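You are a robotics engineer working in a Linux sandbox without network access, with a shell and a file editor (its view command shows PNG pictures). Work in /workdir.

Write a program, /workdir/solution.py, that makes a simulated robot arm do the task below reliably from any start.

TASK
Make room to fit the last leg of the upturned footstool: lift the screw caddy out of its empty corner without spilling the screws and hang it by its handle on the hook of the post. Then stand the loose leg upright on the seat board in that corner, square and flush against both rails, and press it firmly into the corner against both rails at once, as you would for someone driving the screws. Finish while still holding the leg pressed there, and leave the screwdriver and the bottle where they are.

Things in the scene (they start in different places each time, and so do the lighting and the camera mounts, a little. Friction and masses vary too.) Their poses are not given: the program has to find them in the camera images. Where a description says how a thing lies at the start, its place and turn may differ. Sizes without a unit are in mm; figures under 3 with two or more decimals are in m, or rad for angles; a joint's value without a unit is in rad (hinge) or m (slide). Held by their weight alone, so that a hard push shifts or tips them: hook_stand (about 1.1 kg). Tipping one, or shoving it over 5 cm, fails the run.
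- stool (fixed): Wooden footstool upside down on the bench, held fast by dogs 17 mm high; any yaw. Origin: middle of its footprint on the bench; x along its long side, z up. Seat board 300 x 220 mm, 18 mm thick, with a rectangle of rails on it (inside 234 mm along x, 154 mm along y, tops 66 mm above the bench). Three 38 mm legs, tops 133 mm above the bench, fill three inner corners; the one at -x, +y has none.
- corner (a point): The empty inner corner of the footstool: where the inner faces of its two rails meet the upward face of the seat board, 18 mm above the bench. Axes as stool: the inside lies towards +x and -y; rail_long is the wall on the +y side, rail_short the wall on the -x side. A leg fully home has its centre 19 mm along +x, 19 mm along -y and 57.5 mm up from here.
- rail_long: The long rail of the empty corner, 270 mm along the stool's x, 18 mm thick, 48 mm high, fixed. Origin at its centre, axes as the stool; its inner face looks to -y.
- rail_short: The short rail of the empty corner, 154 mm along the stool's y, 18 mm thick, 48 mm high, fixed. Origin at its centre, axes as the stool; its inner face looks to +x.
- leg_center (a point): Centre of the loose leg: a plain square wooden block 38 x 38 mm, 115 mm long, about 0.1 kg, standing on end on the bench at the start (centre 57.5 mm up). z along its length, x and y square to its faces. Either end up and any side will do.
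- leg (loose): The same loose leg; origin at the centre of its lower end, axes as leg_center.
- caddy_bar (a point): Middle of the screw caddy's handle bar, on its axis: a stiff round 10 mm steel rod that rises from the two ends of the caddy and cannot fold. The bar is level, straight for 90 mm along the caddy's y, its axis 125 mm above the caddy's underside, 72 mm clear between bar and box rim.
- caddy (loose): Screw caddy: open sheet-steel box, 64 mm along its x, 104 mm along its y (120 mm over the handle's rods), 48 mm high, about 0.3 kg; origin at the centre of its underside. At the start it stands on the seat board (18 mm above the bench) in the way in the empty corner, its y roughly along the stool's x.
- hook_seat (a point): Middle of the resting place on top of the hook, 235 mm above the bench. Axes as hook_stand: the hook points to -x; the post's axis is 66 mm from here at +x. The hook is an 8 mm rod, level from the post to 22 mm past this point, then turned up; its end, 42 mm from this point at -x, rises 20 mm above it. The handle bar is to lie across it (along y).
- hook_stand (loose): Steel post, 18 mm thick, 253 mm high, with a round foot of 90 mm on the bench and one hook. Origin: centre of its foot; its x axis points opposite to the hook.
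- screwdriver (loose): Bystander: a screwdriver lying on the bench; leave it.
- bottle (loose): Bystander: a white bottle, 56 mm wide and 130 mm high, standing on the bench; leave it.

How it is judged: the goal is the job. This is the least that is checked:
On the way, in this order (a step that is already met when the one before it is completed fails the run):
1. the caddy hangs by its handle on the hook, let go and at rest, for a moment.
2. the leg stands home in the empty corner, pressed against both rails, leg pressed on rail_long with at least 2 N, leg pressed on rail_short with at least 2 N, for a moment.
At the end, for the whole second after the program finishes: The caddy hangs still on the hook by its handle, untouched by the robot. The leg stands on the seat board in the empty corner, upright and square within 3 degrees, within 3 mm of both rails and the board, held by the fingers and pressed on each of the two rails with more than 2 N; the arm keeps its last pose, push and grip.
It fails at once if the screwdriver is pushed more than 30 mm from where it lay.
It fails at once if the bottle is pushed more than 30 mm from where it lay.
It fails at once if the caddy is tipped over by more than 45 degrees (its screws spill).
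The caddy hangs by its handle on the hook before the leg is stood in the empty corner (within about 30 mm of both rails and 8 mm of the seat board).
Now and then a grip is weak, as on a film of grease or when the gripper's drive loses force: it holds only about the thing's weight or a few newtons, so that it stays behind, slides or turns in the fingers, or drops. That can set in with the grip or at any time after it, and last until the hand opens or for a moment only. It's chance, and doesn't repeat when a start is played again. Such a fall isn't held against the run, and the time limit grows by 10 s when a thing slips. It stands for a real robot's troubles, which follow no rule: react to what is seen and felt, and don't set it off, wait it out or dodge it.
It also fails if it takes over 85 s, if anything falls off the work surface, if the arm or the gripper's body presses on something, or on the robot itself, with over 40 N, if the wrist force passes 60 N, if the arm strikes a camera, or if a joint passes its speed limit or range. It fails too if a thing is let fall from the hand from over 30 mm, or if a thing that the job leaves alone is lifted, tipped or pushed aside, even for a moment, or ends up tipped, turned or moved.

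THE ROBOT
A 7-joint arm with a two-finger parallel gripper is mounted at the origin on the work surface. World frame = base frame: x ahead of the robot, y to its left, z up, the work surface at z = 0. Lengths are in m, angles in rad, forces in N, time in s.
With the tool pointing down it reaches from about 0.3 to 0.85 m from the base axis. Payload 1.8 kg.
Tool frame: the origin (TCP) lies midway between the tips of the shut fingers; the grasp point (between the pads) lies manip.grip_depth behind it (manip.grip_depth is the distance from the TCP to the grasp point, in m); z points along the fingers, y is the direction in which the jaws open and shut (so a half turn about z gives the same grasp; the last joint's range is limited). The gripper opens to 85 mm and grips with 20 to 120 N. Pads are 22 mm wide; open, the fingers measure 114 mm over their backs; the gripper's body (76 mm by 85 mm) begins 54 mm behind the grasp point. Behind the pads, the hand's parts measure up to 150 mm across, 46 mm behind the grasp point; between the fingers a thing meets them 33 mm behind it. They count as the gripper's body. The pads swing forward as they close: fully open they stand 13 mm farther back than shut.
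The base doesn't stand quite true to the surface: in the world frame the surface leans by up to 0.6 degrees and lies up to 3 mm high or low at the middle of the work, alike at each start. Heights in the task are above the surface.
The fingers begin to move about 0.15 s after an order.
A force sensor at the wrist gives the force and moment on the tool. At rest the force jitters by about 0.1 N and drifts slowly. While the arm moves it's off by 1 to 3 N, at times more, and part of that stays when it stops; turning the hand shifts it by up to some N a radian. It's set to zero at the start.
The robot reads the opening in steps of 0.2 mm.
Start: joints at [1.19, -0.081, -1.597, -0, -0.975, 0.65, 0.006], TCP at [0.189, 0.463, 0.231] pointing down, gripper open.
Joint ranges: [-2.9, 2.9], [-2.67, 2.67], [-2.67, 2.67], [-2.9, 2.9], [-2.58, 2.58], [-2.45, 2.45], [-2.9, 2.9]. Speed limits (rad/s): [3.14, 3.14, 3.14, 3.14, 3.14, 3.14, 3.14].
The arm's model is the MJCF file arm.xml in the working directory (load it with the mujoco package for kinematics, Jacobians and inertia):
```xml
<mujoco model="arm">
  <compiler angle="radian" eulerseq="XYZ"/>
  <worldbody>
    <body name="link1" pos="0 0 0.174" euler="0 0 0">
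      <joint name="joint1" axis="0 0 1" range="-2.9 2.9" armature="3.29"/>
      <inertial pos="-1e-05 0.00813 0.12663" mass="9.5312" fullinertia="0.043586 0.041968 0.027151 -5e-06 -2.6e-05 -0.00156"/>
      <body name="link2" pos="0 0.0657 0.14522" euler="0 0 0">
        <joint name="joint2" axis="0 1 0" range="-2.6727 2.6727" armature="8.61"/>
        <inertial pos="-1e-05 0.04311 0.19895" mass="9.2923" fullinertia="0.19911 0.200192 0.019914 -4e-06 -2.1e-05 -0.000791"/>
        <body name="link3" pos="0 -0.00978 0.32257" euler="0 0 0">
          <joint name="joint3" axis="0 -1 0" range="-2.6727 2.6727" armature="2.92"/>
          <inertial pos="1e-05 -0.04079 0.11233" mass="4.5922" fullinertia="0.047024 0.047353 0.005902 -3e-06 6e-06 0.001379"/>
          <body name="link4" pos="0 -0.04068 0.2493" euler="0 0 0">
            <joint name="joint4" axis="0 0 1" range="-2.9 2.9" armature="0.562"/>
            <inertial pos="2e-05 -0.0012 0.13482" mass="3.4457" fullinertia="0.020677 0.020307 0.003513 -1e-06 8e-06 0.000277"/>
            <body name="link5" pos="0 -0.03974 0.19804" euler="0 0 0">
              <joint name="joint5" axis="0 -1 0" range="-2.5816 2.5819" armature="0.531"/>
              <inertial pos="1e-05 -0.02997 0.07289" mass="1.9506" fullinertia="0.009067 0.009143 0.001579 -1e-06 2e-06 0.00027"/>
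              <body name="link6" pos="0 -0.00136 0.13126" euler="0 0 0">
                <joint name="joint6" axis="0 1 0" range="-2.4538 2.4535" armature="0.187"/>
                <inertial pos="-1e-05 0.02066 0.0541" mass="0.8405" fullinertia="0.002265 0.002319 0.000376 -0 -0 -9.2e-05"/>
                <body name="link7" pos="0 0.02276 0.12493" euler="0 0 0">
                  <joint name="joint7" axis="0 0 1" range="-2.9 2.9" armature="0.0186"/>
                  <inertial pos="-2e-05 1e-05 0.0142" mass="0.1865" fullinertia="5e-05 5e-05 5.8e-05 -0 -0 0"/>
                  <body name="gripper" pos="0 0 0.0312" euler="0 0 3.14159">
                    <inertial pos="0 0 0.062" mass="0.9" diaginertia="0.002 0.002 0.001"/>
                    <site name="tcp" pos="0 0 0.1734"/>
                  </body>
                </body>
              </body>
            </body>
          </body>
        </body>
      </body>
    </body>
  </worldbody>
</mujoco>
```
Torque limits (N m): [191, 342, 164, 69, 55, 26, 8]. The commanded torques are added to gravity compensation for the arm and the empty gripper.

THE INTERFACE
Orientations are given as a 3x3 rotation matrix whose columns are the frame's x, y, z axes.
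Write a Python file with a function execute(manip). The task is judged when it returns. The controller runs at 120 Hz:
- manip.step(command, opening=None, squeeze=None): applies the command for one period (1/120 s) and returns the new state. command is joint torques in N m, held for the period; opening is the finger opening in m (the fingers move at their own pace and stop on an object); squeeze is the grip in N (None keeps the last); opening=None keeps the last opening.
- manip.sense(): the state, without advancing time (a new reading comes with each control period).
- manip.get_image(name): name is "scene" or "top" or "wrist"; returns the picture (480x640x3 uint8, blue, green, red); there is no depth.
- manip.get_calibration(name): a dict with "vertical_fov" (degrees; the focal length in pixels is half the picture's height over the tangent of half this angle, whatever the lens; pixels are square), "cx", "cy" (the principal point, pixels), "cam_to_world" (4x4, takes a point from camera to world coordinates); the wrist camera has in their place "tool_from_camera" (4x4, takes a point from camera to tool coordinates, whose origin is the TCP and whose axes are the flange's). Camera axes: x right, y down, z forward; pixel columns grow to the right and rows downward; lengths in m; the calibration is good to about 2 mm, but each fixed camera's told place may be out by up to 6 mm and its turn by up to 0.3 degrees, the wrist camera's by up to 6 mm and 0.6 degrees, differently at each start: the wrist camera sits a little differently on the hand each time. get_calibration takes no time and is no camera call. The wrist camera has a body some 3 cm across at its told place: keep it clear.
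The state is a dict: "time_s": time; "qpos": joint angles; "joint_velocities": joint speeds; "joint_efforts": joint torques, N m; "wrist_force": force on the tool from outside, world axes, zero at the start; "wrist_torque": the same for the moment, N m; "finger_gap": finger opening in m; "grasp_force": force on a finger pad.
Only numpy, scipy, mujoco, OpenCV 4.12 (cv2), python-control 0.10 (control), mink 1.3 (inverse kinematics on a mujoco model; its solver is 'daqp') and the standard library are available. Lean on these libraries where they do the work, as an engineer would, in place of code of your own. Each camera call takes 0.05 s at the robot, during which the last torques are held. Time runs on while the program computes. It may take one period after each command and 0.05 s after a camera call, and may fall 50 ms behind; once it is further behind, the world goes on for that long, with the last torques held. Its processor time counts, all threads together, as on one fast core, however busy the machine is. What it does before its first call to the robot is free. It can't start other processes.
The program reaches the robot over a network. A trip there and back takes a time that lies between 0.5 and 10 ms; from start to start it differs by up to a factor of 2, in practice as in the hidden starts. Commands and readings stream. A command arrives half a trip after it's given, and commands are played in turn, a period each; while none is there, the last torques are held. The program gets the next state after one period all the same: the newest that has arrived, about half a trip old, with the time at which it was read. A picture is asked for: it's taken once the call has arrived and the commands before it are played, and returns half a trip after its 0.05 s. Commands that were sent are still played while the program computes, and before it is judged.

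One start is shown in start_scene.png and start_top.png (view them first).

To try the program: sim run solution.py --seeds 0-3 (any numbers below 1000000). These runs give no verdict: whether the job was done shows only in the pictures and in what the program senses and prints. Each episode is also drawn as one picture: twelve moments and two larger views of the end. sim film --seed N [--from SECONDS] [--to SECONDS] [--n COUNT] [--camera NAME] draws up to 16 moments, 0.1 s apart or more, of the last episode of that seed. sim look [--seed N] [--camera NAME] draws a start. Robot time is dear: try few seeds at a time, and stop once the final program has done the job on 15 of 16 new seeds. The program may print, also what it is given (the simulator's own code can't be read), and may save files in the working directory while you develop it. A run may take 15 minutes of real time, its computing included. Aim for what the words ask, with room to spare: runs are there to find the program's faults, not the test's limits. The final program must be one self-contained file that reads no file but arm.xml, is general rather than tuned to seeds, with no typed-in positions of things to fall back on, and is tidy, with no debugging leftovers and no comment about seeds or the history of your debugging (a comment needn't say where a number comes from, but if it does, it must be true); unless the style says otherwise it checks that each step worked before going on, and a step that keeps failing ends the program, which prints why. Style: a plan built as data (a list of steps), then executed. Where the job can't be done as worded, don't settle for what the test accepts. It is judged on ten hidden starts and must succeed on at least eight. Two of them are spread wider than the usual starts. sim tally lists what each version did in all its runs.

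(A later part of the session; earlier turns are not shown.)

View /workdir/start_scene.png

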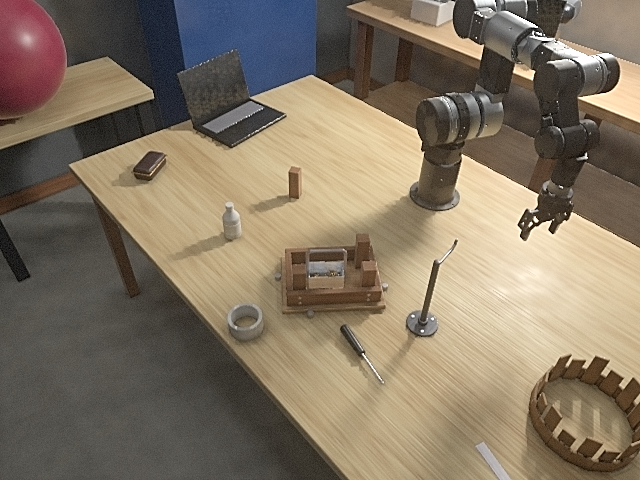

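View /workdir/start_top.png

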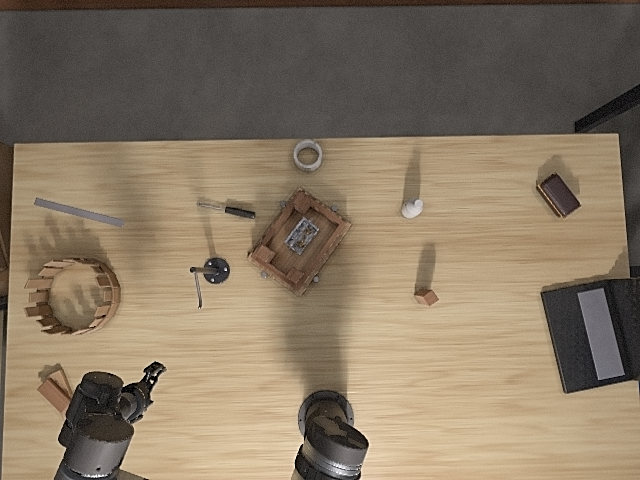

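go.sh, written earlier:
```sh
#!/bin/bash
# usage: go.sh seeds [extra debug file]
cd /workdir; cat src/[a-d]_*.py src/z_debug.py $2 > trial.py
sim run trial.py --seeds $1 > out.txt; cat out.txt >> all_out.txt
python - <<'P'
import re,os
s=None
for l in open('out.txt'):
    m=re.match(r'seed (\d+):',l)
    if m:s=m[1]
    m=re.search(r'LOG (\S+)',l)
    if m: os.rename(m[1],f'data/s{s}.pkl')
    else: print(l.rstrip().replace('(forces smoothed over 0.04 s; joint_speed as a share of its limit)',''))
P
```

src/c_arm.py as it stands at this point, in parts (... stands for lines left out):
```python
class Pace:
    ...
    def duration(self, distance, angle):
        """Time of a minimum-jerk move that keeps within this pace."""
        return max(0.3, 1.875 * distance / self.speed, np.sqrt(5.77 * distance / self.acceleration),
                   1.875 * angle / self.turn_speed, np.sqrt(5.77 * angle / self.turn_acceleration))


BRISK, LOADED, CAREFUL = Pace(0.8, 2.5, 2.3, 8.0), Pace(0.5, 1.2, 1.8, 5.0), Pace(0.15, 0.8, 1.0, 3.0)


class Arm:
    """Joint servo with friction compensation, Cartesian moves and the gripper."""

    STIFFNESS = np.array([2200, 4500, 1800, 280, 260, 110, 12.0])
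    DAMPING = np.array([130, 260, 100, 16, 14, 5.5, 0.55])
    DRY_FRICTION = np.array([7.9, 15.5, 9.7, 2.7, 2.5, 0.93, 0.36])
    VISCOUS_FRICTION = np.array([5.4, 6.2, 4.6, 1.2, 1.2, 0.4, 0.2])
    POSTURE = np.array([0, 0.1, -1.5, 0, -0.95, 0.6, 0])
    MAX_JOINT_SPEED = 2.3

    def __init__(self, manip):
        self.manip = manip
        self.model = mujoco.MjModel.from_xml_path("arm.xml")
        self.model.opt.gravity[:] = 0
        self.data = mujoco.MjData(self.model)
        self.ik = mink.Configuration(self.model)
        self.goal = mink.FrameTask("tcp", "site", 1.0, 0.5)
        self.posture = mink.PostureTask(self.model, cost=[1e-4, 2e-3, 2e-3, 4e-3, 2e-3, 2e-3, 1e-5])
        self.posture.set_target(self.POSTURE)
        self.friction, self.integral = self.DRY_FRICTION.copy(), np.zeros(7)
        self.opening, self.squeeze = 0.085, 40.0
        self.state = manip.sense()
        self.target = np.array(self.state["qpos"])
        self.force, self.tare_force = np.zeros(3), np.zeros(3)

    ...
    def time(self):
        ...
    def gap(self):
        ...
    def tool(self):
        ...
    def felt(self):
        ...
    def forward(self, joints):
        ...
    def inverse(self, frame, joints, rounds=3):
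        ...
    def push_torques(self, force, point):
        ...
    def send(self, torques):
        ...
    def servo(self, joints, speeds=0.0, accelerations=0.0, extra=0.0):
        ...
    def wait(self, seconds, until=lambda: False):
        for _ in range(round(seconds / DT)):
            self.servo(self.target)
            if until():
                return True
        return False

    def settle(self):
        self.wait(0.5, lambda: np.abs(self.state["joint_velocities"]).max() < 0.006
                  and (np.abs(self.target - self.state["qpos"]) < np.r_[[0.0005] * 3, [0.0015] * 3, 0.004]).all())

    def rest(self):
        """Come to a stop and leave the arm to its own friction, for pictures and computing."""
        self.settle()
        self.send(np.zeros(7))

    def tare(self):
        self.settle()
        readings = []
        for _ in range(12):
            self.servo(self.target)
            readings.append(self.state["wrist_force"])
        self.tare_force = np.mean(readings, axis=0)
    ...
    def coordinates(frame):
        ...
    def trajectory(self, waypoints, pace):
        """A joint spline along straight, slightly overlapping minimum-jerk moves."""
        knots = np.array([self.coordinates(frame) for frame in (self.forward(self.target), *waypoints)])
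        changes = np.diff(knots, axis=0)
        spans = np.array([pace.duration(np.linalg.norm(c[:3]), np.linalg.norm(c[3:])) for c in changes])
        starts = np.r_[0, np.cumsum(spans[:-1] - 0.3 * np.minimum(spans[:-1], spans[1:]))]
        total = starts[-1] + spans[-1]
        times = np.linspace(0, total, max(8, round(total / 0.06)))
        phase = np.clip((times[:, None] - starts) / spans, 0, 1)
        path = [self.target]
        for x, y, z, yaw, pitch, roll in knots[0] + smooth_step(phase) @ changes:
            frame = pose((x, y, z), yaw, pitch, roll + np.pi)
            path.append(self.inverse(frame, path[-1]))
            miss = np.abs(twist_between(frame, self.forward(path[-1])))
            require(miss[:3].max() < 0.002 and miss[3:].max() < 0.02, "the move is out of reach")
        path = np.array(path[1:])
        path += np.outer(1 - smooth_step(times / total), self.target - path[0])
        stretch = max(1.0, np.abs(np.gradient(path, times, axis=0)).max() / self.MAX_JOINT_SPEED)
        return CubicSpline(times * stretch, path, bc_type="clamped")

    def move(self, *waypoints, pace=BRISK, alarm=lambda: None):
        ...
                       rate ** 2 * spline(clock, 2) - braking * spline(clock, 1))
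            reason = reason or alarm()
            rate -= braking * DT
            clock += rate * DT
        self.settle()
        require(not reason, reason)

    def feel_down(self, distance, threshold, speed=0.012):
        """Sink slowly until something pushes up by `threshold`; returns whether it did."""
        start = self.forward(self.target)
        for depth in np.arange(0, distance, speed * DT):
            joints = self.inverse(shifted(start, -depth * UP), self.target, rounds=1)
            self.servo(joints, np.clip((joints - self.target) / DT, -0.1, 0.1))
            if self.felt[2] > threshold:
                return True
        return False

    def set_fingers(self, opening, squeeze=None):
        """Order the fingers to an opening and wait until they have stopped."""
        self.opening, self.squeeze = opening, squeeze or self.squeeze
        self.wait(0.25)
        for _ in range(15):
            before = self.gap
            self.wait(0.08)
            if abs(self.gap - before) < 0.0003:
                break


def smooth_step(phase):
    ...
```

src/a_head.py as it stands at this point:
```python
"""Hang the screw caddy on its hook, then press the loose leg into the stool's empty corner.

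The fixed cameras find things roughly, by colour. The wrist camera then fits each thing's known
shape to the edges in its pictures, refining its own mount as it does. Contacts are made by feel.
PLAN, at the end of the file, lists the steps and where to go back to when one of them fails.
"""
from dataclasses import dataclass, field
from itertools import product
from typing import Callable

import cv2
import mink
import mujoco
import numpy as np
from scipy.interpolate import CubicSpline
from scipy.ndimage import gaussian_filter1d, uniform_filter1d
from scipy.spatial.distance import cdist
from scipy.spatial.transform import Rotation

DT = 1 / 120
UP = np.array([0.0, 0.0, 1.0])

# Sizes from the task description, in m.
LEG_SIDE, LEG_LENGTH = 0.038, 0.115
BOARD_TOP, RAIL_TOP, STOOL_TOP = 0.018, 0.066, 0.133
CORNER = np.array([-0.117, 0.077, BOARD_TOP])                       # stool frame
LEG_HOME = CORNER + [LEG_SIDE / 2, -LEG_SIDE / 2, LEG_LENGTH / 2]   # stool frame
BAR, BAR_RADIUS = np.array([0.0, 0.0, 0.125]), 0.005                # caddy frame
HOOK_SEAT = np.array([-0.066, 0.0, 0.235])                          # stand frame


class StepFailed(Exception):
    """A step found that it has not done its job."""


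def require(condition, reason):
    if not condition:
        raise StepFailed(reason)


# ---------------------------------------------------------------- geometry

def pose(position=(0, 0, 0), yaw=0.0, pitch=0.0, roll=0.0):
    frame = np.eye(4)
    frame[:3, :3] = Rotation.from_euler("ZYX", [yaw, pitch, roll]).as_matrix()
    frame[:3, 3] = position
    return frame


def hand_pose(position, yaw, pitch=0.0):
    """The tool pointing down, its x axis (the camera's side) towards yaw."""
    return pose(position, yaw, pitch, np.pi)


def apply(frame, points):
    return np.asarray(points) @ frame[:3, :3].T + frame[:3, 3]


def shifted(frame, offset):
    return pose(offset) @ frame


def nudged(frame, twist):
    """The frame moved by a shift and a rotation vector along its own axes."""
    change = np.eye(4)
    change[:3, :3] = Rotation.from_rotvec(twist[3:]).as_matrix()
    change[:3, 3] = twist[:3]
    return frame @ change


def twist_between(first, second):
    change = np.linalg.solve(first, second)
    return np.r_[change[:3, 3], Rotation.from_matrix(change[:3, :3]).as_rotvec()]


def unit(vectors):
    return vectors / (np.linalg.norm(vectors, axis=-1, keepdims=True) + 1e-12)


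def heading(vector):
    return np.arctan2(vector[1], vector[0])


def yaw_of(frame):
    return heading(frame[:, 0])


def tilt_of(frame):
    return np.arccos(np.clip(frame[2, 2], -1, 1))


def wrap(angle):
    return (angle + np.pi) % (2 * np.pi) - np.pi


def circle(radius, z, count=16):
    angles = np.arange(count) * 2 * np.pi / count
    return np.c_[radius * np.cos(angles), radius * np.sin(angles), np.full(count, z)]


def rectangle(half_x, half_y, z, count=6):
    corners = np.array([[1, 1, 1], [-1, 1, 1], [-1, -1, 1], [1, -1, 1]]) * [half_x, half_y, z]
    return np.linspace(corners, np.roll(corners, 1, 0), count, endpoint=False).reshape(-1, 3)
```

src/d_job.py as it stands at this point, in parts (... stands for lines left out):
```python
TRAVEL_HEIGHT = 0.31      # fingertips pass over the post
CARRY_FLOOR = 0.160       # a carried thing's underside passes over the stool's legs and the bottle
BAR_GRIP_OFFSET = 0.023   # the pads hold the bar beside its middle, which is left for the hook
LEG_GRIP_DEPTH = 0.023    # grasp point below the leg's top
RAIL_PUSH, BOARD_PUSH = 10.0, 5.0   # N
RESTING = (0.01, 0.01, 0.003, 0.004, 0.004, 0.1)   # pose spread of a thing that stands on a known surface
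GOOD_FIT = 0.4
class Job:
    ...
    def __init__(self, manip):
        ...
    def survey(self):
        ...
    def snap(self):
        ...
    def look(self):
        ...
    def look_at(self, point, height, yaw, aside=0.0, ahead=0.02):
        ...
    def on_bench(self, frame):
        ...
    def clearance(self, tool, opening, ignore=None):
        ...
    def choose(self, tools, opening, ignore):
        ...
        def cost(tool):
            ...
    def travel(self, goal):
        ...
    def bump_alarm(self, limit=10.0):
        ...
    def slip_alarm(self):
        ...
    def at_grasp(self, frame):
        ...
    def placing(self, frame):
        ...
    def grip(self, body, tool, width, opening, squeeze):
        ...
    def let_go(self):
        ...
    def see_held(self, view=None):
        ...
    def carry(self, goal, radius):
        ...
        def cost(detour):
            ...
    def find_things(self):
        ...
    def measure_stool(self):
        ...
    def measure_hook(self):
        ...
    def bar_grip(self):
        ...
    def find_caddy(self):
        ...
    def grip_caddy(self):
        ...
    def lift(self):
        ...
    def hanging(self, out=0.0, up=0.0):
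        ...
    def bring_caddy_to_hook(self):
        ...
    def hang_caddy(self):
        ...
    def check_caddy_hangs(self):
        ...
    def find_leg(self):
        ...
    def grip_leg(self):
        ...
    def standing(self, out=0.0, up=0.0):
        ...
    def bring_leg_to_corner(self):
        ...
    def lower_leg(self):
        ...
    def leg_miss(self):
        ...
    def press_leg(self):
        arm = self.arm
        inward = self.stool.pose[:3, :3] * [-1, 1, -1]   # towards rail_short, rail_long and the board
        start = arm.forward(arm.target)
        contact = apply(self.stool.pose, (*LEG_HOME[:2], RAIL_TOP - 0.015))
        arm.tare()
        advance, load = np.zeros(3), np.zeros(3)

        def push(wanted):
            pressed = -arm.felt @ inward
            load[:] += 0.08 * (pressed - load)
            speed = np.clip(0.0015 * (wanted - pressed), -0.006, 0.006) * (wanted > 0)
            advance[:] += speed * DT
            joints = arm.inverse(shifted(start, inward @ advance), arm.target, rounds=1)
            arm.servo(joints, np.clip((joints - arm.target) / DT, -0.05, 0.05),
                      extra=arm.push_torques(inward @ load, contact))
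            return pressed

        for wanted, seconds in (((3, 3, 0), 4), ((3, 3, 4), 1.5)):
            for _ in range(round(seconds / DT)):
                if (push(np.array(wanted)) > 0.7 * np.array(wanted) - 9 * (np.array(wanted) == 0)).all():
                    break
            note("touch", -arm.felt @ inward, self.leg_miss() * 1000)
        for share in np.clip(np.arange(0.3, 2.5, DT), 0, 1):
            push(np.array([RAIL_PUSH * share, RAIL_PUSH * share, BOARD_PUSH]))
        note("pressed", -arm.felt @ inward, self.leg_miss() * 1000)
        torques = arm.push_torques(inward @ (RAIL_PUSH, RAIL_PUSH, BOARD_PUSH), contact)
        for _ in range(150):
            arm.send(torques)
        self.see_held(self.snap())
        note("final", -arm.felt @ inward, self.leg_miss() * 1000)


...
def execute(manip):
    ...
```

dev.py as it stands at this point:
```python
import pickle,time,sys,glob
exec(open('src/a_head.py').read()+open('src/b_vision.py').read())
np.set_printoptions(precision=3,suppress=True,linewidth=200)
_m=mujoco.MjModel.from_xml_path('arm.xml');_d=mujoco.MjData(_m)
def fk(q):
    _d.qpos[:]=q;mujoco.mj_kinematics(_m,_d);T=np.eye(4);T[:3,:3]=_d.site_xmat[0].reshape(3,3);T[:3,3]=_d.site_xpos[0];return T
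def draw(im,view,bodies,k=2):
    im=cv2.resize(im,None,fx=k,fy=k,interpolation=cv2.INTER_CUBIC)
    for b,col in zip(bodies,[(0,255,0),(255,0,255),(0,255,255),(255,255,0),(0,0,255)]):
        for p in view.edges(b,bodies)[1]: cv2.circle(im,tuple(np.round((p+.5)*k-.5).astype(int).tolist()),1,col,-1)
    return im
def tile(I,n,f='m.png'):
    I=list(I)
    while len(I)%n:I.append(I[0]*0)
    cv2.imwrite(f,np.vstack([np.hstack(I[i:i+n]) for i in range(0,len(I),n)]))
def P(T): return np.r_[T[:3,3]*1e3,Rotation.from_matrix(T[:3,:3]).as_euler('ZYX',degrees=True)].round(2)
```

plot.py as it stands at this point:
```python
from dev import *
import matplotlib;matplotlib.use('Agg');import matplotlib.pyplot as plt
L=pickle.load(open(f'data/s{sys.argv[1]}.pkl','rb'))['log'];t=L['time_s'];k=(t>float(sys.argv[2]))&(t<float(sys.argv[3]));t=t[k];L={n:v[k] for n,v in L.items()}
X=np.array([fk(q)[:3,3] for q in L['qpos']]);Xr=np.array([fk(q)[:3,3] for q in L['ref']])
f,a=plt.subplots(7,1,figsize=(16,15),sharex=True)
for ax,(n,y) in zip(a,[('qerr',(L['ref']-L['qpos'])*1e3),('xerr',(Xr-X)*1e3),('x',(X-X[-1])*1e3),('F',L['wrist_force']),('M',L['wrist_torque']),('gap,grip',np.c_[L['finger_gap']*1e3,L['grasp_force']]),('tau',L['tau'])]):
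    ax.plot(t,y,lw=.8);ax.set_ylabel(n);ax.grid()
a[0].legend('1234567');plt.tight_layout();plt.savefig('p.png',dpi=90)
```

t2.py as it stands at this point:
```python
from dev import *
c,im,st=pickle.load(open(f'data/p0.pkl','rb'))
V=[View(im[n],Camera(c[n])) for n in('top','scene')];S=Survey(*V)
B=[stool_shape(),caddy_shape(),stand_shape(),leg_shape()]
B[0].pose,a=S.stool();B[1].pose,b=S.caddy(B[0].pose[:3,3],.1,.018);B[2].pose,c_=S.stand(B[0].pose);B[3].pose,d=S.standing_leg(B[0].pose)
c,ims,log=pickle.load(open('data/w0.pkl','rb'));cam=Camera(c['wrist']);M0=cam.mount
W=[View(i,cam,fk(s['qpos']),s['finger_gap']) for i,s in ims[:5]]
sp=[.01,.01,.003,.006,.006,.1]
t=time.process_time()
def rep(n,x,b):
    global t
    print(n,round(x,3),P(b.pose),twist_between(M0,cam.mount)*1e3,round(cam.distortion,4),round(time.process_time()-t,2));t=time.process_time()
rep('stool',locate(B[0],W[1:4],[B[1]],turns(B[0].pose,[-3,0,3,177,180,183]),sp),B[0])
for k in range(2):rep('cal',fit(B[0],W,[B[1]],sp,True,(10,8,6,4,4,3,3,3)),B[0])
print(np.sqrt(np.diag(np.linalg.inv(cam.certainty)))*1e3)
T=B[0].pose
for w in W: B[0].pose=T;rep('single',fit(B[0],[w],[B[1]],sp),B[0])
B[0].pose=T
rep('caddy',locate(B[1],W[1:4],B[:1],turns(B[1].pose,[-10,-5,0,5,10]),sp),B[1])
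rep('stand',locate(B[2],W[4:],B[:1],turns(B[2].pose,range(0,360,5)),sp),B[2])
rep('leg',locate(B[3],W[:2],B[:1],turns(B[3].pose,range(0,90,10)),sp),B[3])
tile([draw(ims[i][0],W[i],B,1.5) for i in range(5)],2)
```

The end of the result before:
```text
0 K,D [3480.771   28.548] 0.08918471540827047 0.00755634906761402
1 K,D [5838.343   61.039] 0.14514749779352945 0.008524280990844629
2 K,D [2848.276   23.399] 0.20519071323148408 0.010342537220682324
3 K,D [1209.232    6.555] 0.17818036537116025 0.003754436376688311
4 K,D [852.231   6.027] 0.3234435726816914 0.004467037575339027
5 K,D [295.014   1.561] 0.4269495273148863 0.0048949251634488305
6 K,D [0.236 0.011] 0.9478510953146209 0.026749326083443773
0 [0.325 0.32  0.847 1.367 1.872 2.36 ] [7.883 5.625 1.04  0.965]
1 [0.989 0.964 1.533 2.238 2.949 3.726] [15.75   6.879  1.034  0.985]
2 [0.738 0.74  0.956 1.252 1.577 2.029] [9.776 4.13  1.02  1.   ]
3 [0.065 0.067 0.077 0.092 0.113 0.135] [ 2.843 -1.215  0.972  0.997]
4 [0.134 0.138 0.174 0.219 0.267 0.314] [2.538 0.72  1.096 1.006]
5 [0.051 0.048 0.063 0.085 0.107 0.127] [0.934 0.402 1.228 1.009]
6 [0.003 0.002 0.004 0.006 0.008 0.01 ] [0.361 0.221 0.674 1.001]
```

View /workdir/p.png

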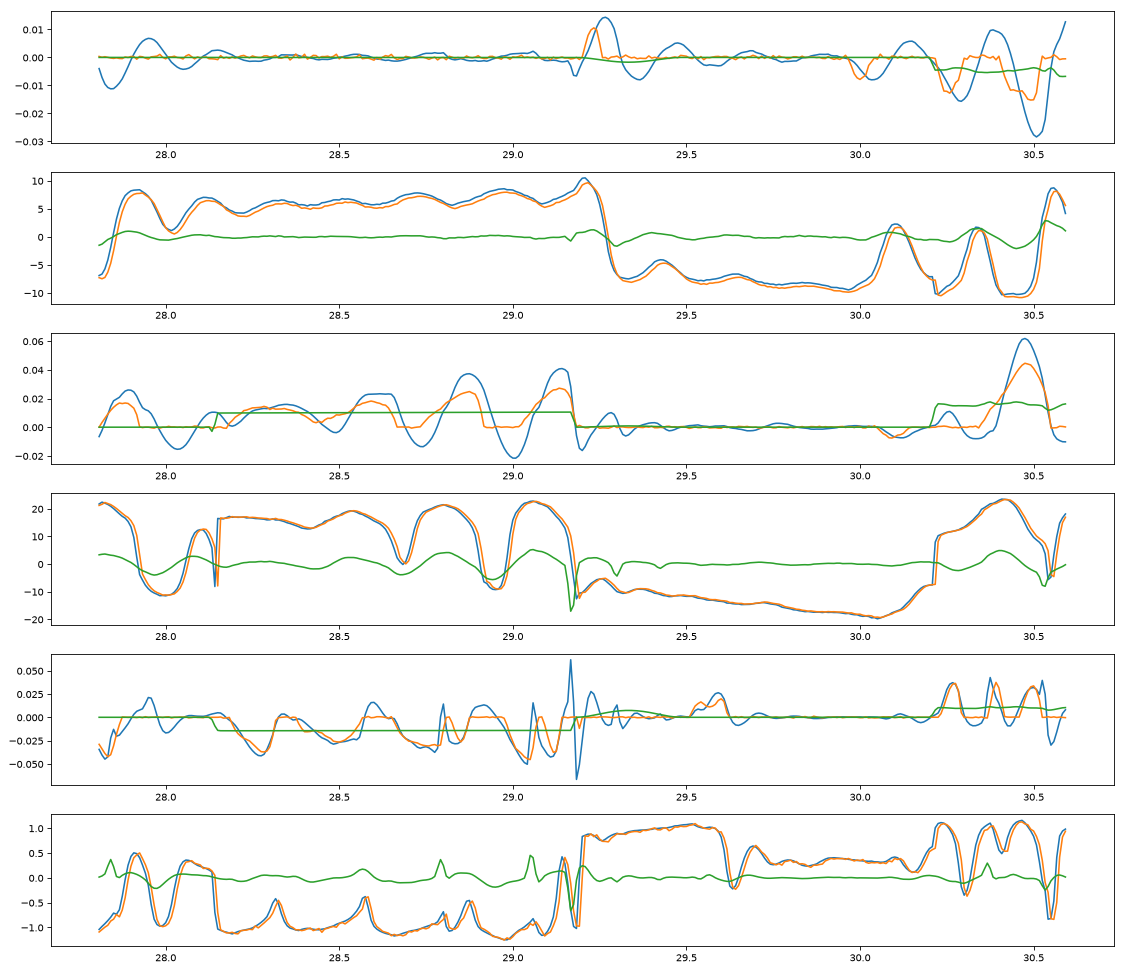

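```bash
cd /workdir; cat > ed.py <<'E'
class F:
    def __init__(s,f): s.f='src/'+f;s.s=open(s.f).read()
    def r(s,a,b):
        assert a in s.s,a
        s.s=s.s.replace(a,b);s.w()
    def between(s,a,b,new):
        i=s.s.index(a);j=s.s.index(b,i) if b else len(s.s);s.s=s.s[:i]+new+s.s[j:];s.w()
    def w(s): open(s.f,'w').write(s.s)
E
python - <<'E'
from ed import F
f=F('c_arm.py')
f.r('''    """Joint servo with friction compensation, Cartesian moves and the gripper."""
''','''    """Joint servo, Cartesian moves and the gripper.

    The joints are elastic: the angles are read at the links and the speeds at the motors. The servo
    therefore works on the motors' angles, which it gets by integrating their speeds.
    """
''')
f.r("    STIFFNESS =","    JOINT_SPRINGS = np.array([3500, 5900, 2880, 1200, 860, 300, np.inf])\n    STIFFNESS =")
f.r("        self.model.opt.gravity[:] = 0\n","")
f.r('''        self.force, self.tare_force''','''        self.sag = self.model_torques(self.target) / self.JOINT_SPRINGS
        self.motors = self.target + self.sag
        self.force, self.tare_force''')
f.between("    def send(","    def wait(",'''    def model_torques(self, joints, speeds=0.0, accelerations=0.0):
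        self.data.qpos[:], self.data.qvel[:], self.data.qacc[:] = joints, speeds, accelerations
        mujoco.mj_inverse(self.model, self.data)
        return self.data.qfrc_inverse.copy()

    def send(self, torques, load=0.0):
        """One control period. `load` is what the joints' springs carry besides the arm's weight."""
        before = self.state
        self.state = self.manip.step(torques, opening=self.opening, squeeze=self.squeeze)
        period = min(self.time - before["time_s"], 3 * DT)
        self.motors += period * (before["joint_velocities"] + self.state["joint_velocities"]) / 2
        self.motors += 3 * DT * (self.state["qpos"] + self.sag + load / self.JOINT_SPRINGS - self.motors)
        self.force += 0.35 * (self.state["wrist_force"] - self.force)

    def servo(self, joints, speeds=0.0, accelerations=0.0, push=0.0, load=0.0):
        """One period of tracking. `push` winds up the joints' springs; `load` is the push that is felt."""
        weight = self.model_torques(joints)
        inertia = self.model_torques(joints, speeds, accelerations) - weight
        sag = weight / self.JOINT_SPRINGS
        speeds = speeds + (sag - self.sag) / DT
        self.target, self.sag = joints, sag
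        error = joints + sag + push / self.JOINT_SPRINGS - speeds * DT - self.motors
        spring = self.STIFFNESS * error
        turning = np.abs(speeds) > 0.06
        self.friction = np.clip(self.friction + 1.5 * DT * spring * np.sign(speeds) * turning,
                                0.5 * self.DRY_FRICTION, 1.6 * self.DRY_FRICTION)
        friction = self.friction * np.tanh((speeds + 8 * error) / 0.003)
        self.send(inertia + spring + self.DAMPING * (speeds - self.state["joint_velocities"])
                  + friction + self.VISCOUS_FRICTION * speeds + push,
                  load + inertia - self.model.dof_armature * accelerations)

''')
f.r("self.friction, self.integral = self.DRY_FRICTION.copy(), np.zeros(7)","self.friction = self.DRY_FRICTION.copy()")
f.between("    def settle(","    def rest(",'''    def settle(self):
        """Wait until the links have stopped swaying."""
        recent = []

        def still():
            recent.append(self.state["qpos"])
            return len(recent) >= 10 and np.ptp(recent[-10:], axis=0).max() < 0.0003

        self.wait(0.6, still)

''')
f.r("total = starts[-1] + spans[-1]","lags = np.arange(8) / 8 * self.SWAY_PERIOD   # averaging over one sway keeps from starting it\n        total = starts[-1] + spans[-1] + lags[-1]")
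f.r("np.clip((times[:, None] - starts) / spans, 0, 1)","np.clip((times[:, None] - lags[:, None, None] - starts) / spans, 0, 1)")
f.r("smooth_step(phase) @","smooth_step(phase).mean(0) @")
f.r("    MAX_JOINT_SPEED = 2.3\n","    MAX_JOINT_SPEED = 2.3\n    SWAY_PERIOD = 0.22\n")
f.r("return max(0.3,","return max(0.2,")
f.between("    def feel_down(","    def set_fingers(",'''    def creep(self, frame, push=0.0, load=0.0):
        """One period of a slow move."""
        joints = self.inverse(frame, self.target, rounds=1)
        self.servo(joints, np.clip((joints - self.target) / DT, -0.1, 0.1), push=push, load=load)

    def feel_down(self, distance, threshold, speed=0.008):
        """Sink slowly until something pushes up by `threshold`; returns whether it did."""
        start, depth = self.forward(self.target), 0.0
        for tick in count():
            depth += speed * DT * min(1.0, tick * DT / self.SWAY_PERIOD)
            self.creep(shifted(start, -depth * UP))
            if self.felt[2] > threshold or depth > distance:
                return depth <= distance

''')
F('a_head.py').r("import product","import count, product")
f=F('d_job.py')
f.between("        advance, load = np","        for wanted, seconds",'''        advance = np.zeros(3)

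        def push(wanted, preload=np.zeros(3)):
            pressed = -arm.felt @ inward
            advance[:] += DT * np.clip((0.0015, 0.0015, 0.0007) * (wanted - pressed), -0.006, 0.006) * (wanted > 0)
            arm.creep(shifted(start, inward @ advance), *arm.push_torques(np.c_[inward @ preload, -arm.felt], contact).T)
            return pressed

''')
f.r("push(np.array([RAIL_PUSH * share, RAIL_PUSH * share, BOARD_PUSH]))","push(np.array([RAIL_PUSH * share, RAIL_PUSH * share, BOARD_PUSH]), np.array([1,1,0])*RAIL_PUSH*(share-.3))")
E
cat > mysim.py <<'E'
exec(''.join(open('src/'+f).read() for f in('a_head.py','b_vision.py','c_arm.py')))
import sys,matplotlib;matplotlib.use('Agg');import matplotlib.pyplot as plt
class Sim:
    def __init__(s,delay,fs,ks):
        s.m=mujoco.MjModel.from_xml_path('arm.xml');s.d=mujoco.MjData(s.m);s.g=mujoco.MjData(s.m);s.B=s.m.dof_armature.copy();s.m.dof_armature[:]=[0,0,0,0,0,0,.001];s.m.opt.timestep=s.h=DT/10
        s.K=np.array([3500,5900,2880,1200,860,300,80.])*ks;s.D=s.K*.007;s.F=Arm.DRY_FRICTION*fs
        s.d.qpos[:]=[1.19,-.0755,-1.61,0,-.977,.65,0];s.th=s.d.qpos+s.grav()/s.K;s.w=np.zeros(7);s.Q=[np.zeros(7)]*delay;s.log=[]
    def grav(s):
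        s.g.qpos[:]=s.d.qpos;mujoco.mj_forward(s.m,s.g);return s.g.qfrc_bias.copy()
    def sense(s): return dict(time_s=s.d.time,qpos=s.d.qpos.copy(),joint_velocities=s.w+np.random.randn(7)*4e-4,wrist_force=np.zeros(3),finger_gap=.08)
    def step(s,tau,**k):
        g=s.grav()
        for i in range(10):
            s.Q.append(tau);u=s.Q.pop(0);sp=s.K*(s.th-s.d.qpos)+s.D*(s.w-s.d.qvel)
            w=s.w+s.h*(u+g-sp-Arm.VISCOUS_FRICTION*s.w)/s.B;s.w=np.sign(w)*np.maximum(abs(w)-s.h*s.F/s.B,0);s.th+=s.h*s.w
            s.d.qfrc_applied[:]=sp;mujoco.mj_step(s.m,s.d)
        s.log.append(np.r_[s.d.time,s.d.site_xpos[0],arm.forward(arm.target)[:3,3]]);return s.sense()
f,ax=plt.subplots(6,1,figsize=(15,12))
for n,a in enumerate([(6,1,1),(20,1.25,.85),(20,.75,1.15)]):
    S=Sim(*a);arm=Arm(S)
    arm.move(hand_pose((.5,0,.31),1.4));arm.move(hand_pose((.5,0,.39),0));arm.move(hand_pose((.6,-.1,.14),-1.4));S.d.xfrc_applied[-1,2]=-3
    arm.move(hand_pose((.6,-.1,.28),-1.4),pace=LOADED);arm.move(hand_pose((.4,.3,.28),1.4),hand_pose((.4,.3,.24),1.4),pace=LOADED);arm.tare();arm.feel_down(.015,1);arm.wait(.5)
    L=np.array(S.log);ax[2*n].plot(L[:,0],(L[:,4:]-L[:,1:4])*1e3);ax[2*n+1].plot(L[:,0],np.gradient(L[:,1:4],axis=0)*120e3);ax[2*n+1].set_ylim(-25,25);print(arm.friction/S.F)
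plt.tight_layout();plt.savefig('p.png',dpi=75)
E
python mysim.py
cat > t4.py <<'E'
from dev import *
from scipy.optimize import least_squares
D=pickle.load(open(f'data/s{sys.argv[1]}.pkl','rb'));cam=Camera(D['cal']['wrist']);M0=cam.mount;f0=cam.focal;c0=cam.centre.copy()
ims=[(i,s) for n,i,s in D['ims'] if n=='wrist']
if sys.argv[1]=='0': ims+=pickle.load(open('data/w0.pkl','rb'))[1][:5]
W=[View(i,cam,fk(s['qpos']),s['finger_gap']) for i,s in ims]
B=stool_shape();B.pose=T0=D['marks'][-1][1][0];cam.mount=D['marks'][-1][2];cam.k=0
def proj(self,points):
    l=apply(np.linalg.inv(self.frame),points);f=l[...,:2]/np.maximum(l[...,2:],.01);return cam.centre+cam.focal*f*(1+cam.k*np.minimum((f**2).sum(-1,keepdims=True),1.5))
View.project=proj
for name,sig in (('none',[1e-6,1e-6,1e-6,1e-6]),('f',[.03,1e-6,1e-6,1e-6]),('f,k',[.03,.1,1e-6,1e-6]),('all',[.03,.1,.01,.01])):
  x=np.r_[np.zeros(6),twist_between(M0,D['marks'][-1][2]),0,0,0,0]
  def setx(x): B.pose=nudged(T0,x[:6]);cam.mount=nudged(M0,x[6:12]);cam.focal=f0*(1+x[12]);cam.k=x[13];cam.centre=c0+f0*x[14:]
  for it in range(4):
    setx(x);C=[]
    for w in W:
        p,u,n=w.edges(B,[])
        if len(p)>20: o,wt=edge_offsets(w,u,n,4);C.append((w,p,u+o[:,None]*n,n,np.sqrt(wt)))
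    def res(x):
        setx(x);return np.concatenate([((w.project(apply(B.pose,p))-u)*n).sum(1)*wt for w,p,u,n,wt in C]+[x[6:]/np.r_[[.008]*3,[.015]*3,sig]])
    r=least_squares(res,x,loss='soft_l1',f_scale=.5,x_scale=np.r_[[1e-3]*12,np.minimum(sig,1e-3)]);x=r.x
  setx(x);print(name,round(r.cost),P(B.pose),x[6:]*1e3)
E
python t4.py 0
```

View /workdir/p.png

```text
[1.05171443 1.12190077 0.85054224 1.         0.93790967 0.9958493
 1.00858082]
[1.03700348 1.08533935 0.86089872 0.8        0.94525402 0.99336547
 1.00257804]
[1.06358953 1.15863045 0.77111512 1.33333333 0.91383786 0.99017811
 1.00435658]
none 1842 [ 582.94  -59.09  -24.82 -173.97   -0.3    -0.7 ] [-2.379 -9.416 24.519  2.669  4.697  6.57   0.     0.    -0.    -0.   ]
f 1760 [ 582.9   -59.1   -20.73 -173.96   -0.23   -0.7 ] [-2.527 -8.122 17.207  2.88   4.944  6.451  8.929  0.    -0.    -0.   ]
f,k 1753 [ 582.9   -59.11  -18.57 -173.96   -0.23   -0.7 ] [-2.56  -7.518 14.883  2.899  5.022  6.443  9.538 -0.128 -0.    -0.   ]
all 1677 [ 582.91  -59.16   -9.91 -173.94   -0.23   -0.64] [-3.293 -5.284  6.148  2.088  2.876  6.139 10.015  0.903 -4.322  0.531]
```

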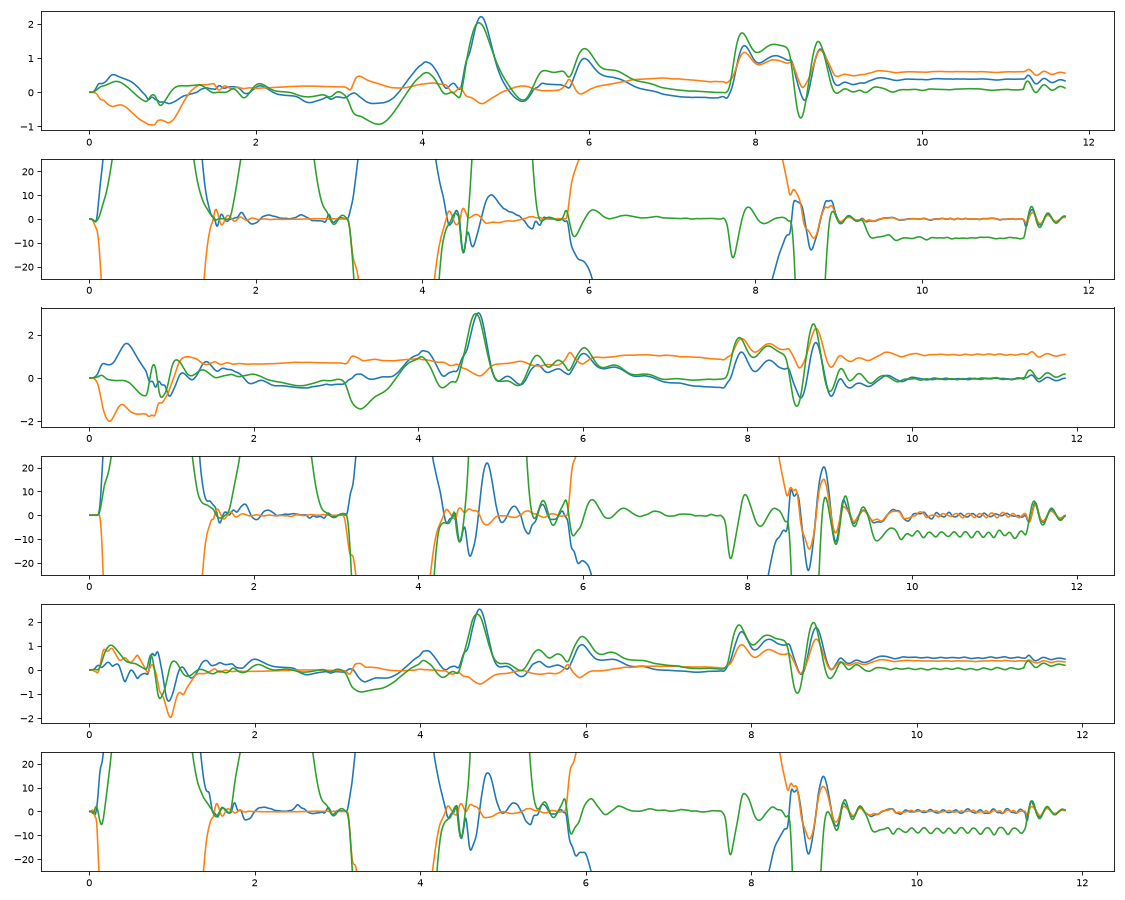

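```bash
cd /workdir; python - <<'E'
from ed import F
f=F('c_arm.py')
f.r("1.5 * DT * spring","0.7 * DT * spring")
f.r("friction = self.friction * np.tanh","friction = self.friction * np.where(turning, 1.0, 0.92) * np.tanh")
f=F('b_vision.py')
f.r("[0.007] * 3]","[0.007] * 3, 0.01]")
f.r("information matrix of the mount","information matrix of mount and focal length")
f.r("camera's mount is refined","camera's mount and focal length are refined")
f.r("mount_prior = body.pose, camera.mount","mount_prior, focal_prior = body.pose, camera.mount, camera.focal")
f.r("(12, 12)","(13, 13)");f.r("12 if","13 if")
f.r("twist_between(mount_prior, camera.mount)]","twist_between(mount_prior, camera.mount),\n                              np.log(camera.focal / focal_prior)]")
f.r("-np.cross(local, in_camera)]","-np.cross(local, in_camera),\n                             ((pixels - camera.centre) * normals).sum(1)]")
f.r("change[6:])\n","change[6:12])\n            camera.focal *= np.exp(change[12])\n")
f=F('d_job.py')
f.r("camera.mount, camera.certainty","camera.mount, camera.focal, camera.certainty")
f.r("better[2]) * 1000)","better[2]) * 1000, better[3] / told[1])")
E
./go.sh 1-6; python plot.py 1 0 99
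```

View /workdir/p.png

```text
seed 1: ran (35.63 s, 0.65 s of it while the program computed)
  peaks : {'wrist_N': 33.25, 'joint_speed': 0.75}
  printed:
       5.18 stool 0.542 0.614 [ 3.61  0.17  0.78  5.6  -4.79 16.19] 0.996
       9.78 stand 0.712
       9.78 caddy 0.651
       14.03 held 0.685 [ 0.7   1.36 -6.53  7.    0.86 -6.2 ]
       16.27 held 0.772 [ 0.79 -0.02 -0.19 13.34 -6.69  6.08]
       19.50 bar on seat [-1.18 -0.82  0.55]
       21.32 hangs 0.81 [-1.45 -1.99 -2.14]
       24.62 leg 0.704
       28.62 held 0.842 [-4.85 -0.94 -9.67 -7.79 -3.61 -3.51]
       30.18 held 0.857 [ 0.01  0.18 -1.17 -1.    2.83 -3.85]
    Traceback (most recent call last):
      File "/workdir/trial.py", line 1032, in execute
        try: _ex(_M(manip))
             ~~~^^^^^^^^^^^
      File "/workdir/trial.py", line 1002, in execute
        action(job)
        ~~~~~~^^^^^
      File "/workdir/trial.py", line 955, in lower_leg
        require(self.arm.feel_down(0.015, 2.5), "the leg did not meet the board")
        ~~~~~~~^^^^^^^^^^^^^^^^^^^^^^^^^^^^^^^^^^^^^^^^^^^^^^^^^^^^^^^^^^^^^^^^^^
      File "/workdir/trial.py", line 38, in require
        raise StepFailed(reason)
    program.StepFailed: the leg did not meet the board

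    end 34.3 fric [1.   0.99 0.99 1.   1.01 1.   1.01] stool [577.6  18.9   0.3 160.7  -0.1  -0.6] stand [580.  400.5  -0.1   9.3  -0.2   0.4]
seed 2: ran (40.83 s, 0.63 s of it while the program computed)
  peaks : {'wrist_N': 32.28, 'joint_speed': 0.75}
  printed:
       5.16 stool 0.652 0.75 [ 0.32 -4.56 -2.82 -1.56 -7.09 -4.18] 1.005
       9.19 stand 0.681
       9.19 caddy 0.777
       13.47 held 0.596 [-0.48  1.69 -2.28 33.54  1.39 -3.14]
       16.00 held 0.723 [-0.44 -0.16  0.28 -4.35  0.4  -3.22]
       18.35 bar on seat [-0.74 -0.41  7.17]
       20.18 hangs 0.739 [-0.92 -0.46  4.33]
       23.59 leg 0.624
       27.48 held 0.903 [ -2.59  -1.38  -5.93  11.11  -6.9  -16.36]
       29.03 held 0.903 [ 0.06 -0.04 -0.17  0.01 -1.08  3.59]
       33.01 on board [ 4.91 -5.96 -6.71 -1.85 -0.23  5.8 ]
       35.71 touch [2.24 2.07 1.01] [  2.54  -1.92  -6.66  -7.63 -10.06   1.67]
       36.02 touch [2.89 2.47 2.8 ] [  2.53  -1.91  -6.67  -7.99 -10.71   1.56]
       38.22 pressed [10.06  9.62  4.42] [  2.32  -0.84  -6.59 -10.57 -13.26   4.71]
       39.47 held 0.8 [-0.03  0.03 -1.1  -4.48 -8.35 -1.27]
       39.47 final [10.07  9.58  4.19] [ 2.37 -0.89 -7.68 -6.1  -4.9   3.43]
    end 39.5 fric [1.   1.   0.99 1.   1.   1.   1.01] stool [ 557.8   33.7   -0.8 -146.9    0.2   -0.2] stand [ 408.3 -277.1   -4.7  -18.8    0.3    0.4]
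seed 3: ran (42.88 s, 0.62 s of it while the program computed)
  peaks : {'wrist_N': 18.33, 'joint_speed': 0.75}
  printed:
       5.35 stool 0.671 0.788 [ 2.41 -1.66 -0.46 -2.71 -4.52 -2.17] 1.003
       9.52 stand 0.706
       9.52 caddy 0.826
       13.70 held 0.696 [-2.12  3.86 -5.53 20.93 16.69  4.84]
       16.01 held 0.73 [-1.05  1.02 -0.66 18.68 13.94 -5.02]
       18.61 bar on seat [-0.65  1.49  5.14]
       20.42 hangs 0.786 [-2.89  2.54  5.54]
       23.53 leg 0.677
       27.48 held 0.827 [-0.91 -2.89 -6.47 13.01 -5.04 10.9 ]
       29.55 held 0.761 [ 0.64 -0.19  2.63 -5.65 -8.39  8.75]
       33.28 on board [ 5.03 -4.29 -5.39  2.06  0.18  5.02]
       37.12 touch [ 2.25  2.68 -0.49] [ -0.89  -2.75  -3.25  -5.59 -10.15  -0.07]
       38.06 touch [2.6  2.72 2.81] [ -0.95  -2.74  -3.75  -7.   -12.05  -0.13]
       40.26 pressed [ 9.69 10.34  4.43] [ -1.41  -2.42  -3.98 -11.44 -16.97  -0.74]
       41.51 held 0.721 [-0.53  0.22  0.34  5.86  7.64  1.14]
       41.51 final [ 9.64 10.37  4.47] [-1.95 -2.2  -3.65 -5.58 -9.32  0.41]
    end 41.5 fric [1.01 1.02 0.96 1.   0.99 1.   1.01] stool [580.4 -64.6   0.   29.7   0.3   0.1] stand [ 571.  -386.8   -3.1   14.5    0.3    0.8]
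seed 4: ran (41.29 s, 0.66 s of it while the program computed)
  peaks : {'wrist_N': 33.0, 'joint_speed': 0.75}
  printed:
       5.36 stool 0.652 0.727 [ 1.3   0.05 -3.05 -4.04 -3.82  3.67] 0.998
       9.90 stand 0.783
       9.90 caddy 0.752
       14.10 held 0.852 [-0.32  0.29  0.05 25.47 -6.42  3.7 ]
       16.24 held 0.854 [ 0.19  0.16 -1.64 -0.82 -1.95  0.9 ]
       18.57 bar on seat [-1.01 -0.99  7.46]
       20.39 hangs 0.698 [-0.79 -4.48  8.02]
       23.59 leg 0.72
       27.52 held 0.903 [ -1.93   1.46  -4.51  -3.    -2.41 -17.59]
       29.43 held 0.887 [ 0.01  0.25 -0.79 -1.94  1.74  2.91]
       33.42 on board [ 5.2  -5.57 -6.93 -1.14 -0.66  3.98]
       36.15 touch [2.08 2.16 1.  ] [ 1.93 -0.87 -6.88 -7.23 -9.1   0.83]
       36.48 touch [2.76 2.62 2.82] [ 1.9  -0.81 -6.89 -7.69 -9.8   0.71]
       38.68 pressed [9.68 9.48 4.37] [  1.63   1.57  -6.85  -9.71 -11.32   1.04]
       39.93 held 0.793 [ -0.06  -0.7   -1.28 -18.55   3.68  -5.06]
       39.93 final [9.59 9.56 4.05] [ 0.94  1.62 -8.13 -5.99  7.15 -4.09]
    end 39.9 fric [1.01 1.   0.99 1.   1.01 1.   1.01] stool [ 586.6  -67.5   -1.7 -150.7    0.2   -0.1] stand [627.6 252.   -1.9 -10.9   0.7   0.3]
seed 5: ran (35.13 s, 0.58 s of it while the program computed)
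  peaks : {'wrist_N': 21.51, 'joint_speed': 0.75}
  printed:
       5.07 stool 0.708 0.792 [-0.85  6.44  2.05  2.42 -3.63 -8.54] 0.99
       9.15 stand 0.739
       9.15 caddy 0.794
       14.37 held 0.818 [ 0.27 -1.9  -1.01 -4.29  4.52  1.1 ]
       16.48 held 0.838 [ 0.27 -0.11 -2.66 -0.09  0.96  0.1 ]
       19.42 bar on seat [-1.05 -0.74  3.01]
       21.25 hangs 0.868 [-1.57 -3.34  4.13]
       24.33 leg 0.586
       28.17 held 0.882 [-4.23 -1.14 -8.73 10.16  4.07  2.97]
       29.69 held 0.851 [-0.7  -0.14 -2.75 -4.32 -5.59 -0.82]
    Traceback (most recent call last):
      File "/workdir/trial.py", line 1032, in execute
        try: _ex(_M(manip))
             ~~~^^^^^^^^^^^
      File "/workdir/trial.py", line 1002, in execute
        action(job)
        ~~~~~~^^^^^
      File "/workdir/trial.py", line 955, in lower_leg
        require(self.arm.feel_down(0.015, 2.5), "the leg did not meet the board")
        ~~~~~~~^^^^^^^^^^^^^^^^^^^^^^^^^^^^^^^^^^^^^^^^^^^^^^^^^^^^^^^^^^^^^^^^^^
      File "/workdir/trial.py", line 38, in require
        raise StepFailed(reason)
    program.StepFailed: the leg did not meet the board

    end 33.8 fric [1.01 0.98 0.98 1.   1.   1.   1.01] stool [543.6  92.1   0.2 -76.8   0.5   0.2] stand [ 590.6 -378.5   -4.3  -20.2    0.1    0.6]
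seed 6: ran (40.43 s, 0.54 s of it while the program computed)
  peaks : {'wrist_N': 30.56, 'joint_speed': 0.75}
  printed:
       5.01 stool 0.733 0.807 [-4.21  1.31  4.05  6.69  4.35  5.39] 0.994
       9.26 stand 0.826
       9.26 caddy 0.765
       13.84 held 0.861 [-0.02  1.29  1.88 11.47 10.37  1.01]
       16.92 held 0.842 [ -0.04  -0.69  -2.82 -16.29  -2.72  -0.08]
       19.20 bar on seat [-0.98  1.06  7.97]
       21.02 hangs 0.841 [-0.78  3.35  9.09]
       24.07 leg 0.627
       28.02 held 0.895 [ -3.29  -0.18  -8.13  -4.69  -6.76 -13.71]
       29.23 held 0.905 [-0.2   0.25 -0.69  5.35 -1.21 14.9 ]
       32.48 on board [ 4.78 -5.48 -1.69 -0.87  1.32  1.26]
       34.98 touch [ 2.16  2.82 -0.03] [-0.8  -3.33 -1.36 -5.95  2.39  0.45]
       35.61 touch [2.67 3.16 2.9 ] [-0.81 -3.34 -1.43 -6.1   2.23  0.73]
       37.81 pressed [10.36 10.07  4.9 ] [-0.99 -3.07 -1.39 -8.06 -0.65  0.69]
       39.06 held 0.846 [-0.02  0.08 -0.73 -1.46  9.27 -9.86]
       39.06 final [10.36 10.08  4.94] [ -1.06  -3.09  -2.12 -17.32  -2.15  -9.17]
    end 39.1 fric [0.99 1.02 0.96 1.   0.99 1.   1.01] stool [580.9 103.3   2.  -45.2   0.4   0.2] stand [ 571.9 -408.7   -5.7   28.2   -0.1    0.3]
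seed 1 drawn, picture: /workdir/pics/film_21_1.png
seed 2 drawn, picture: /workdir/pics/film_21_2.png
seed 3 drawn, picture: /workdir/pics/film_21_3.png
seed 4 drawn, picture: /workdir/pics/film_21_4.png
seed 5 drawn, picture: /workdir/pics/film_21_5.png
seed 6 drawn, picture: /workdir/pics/film_21_6.png
6 run
```

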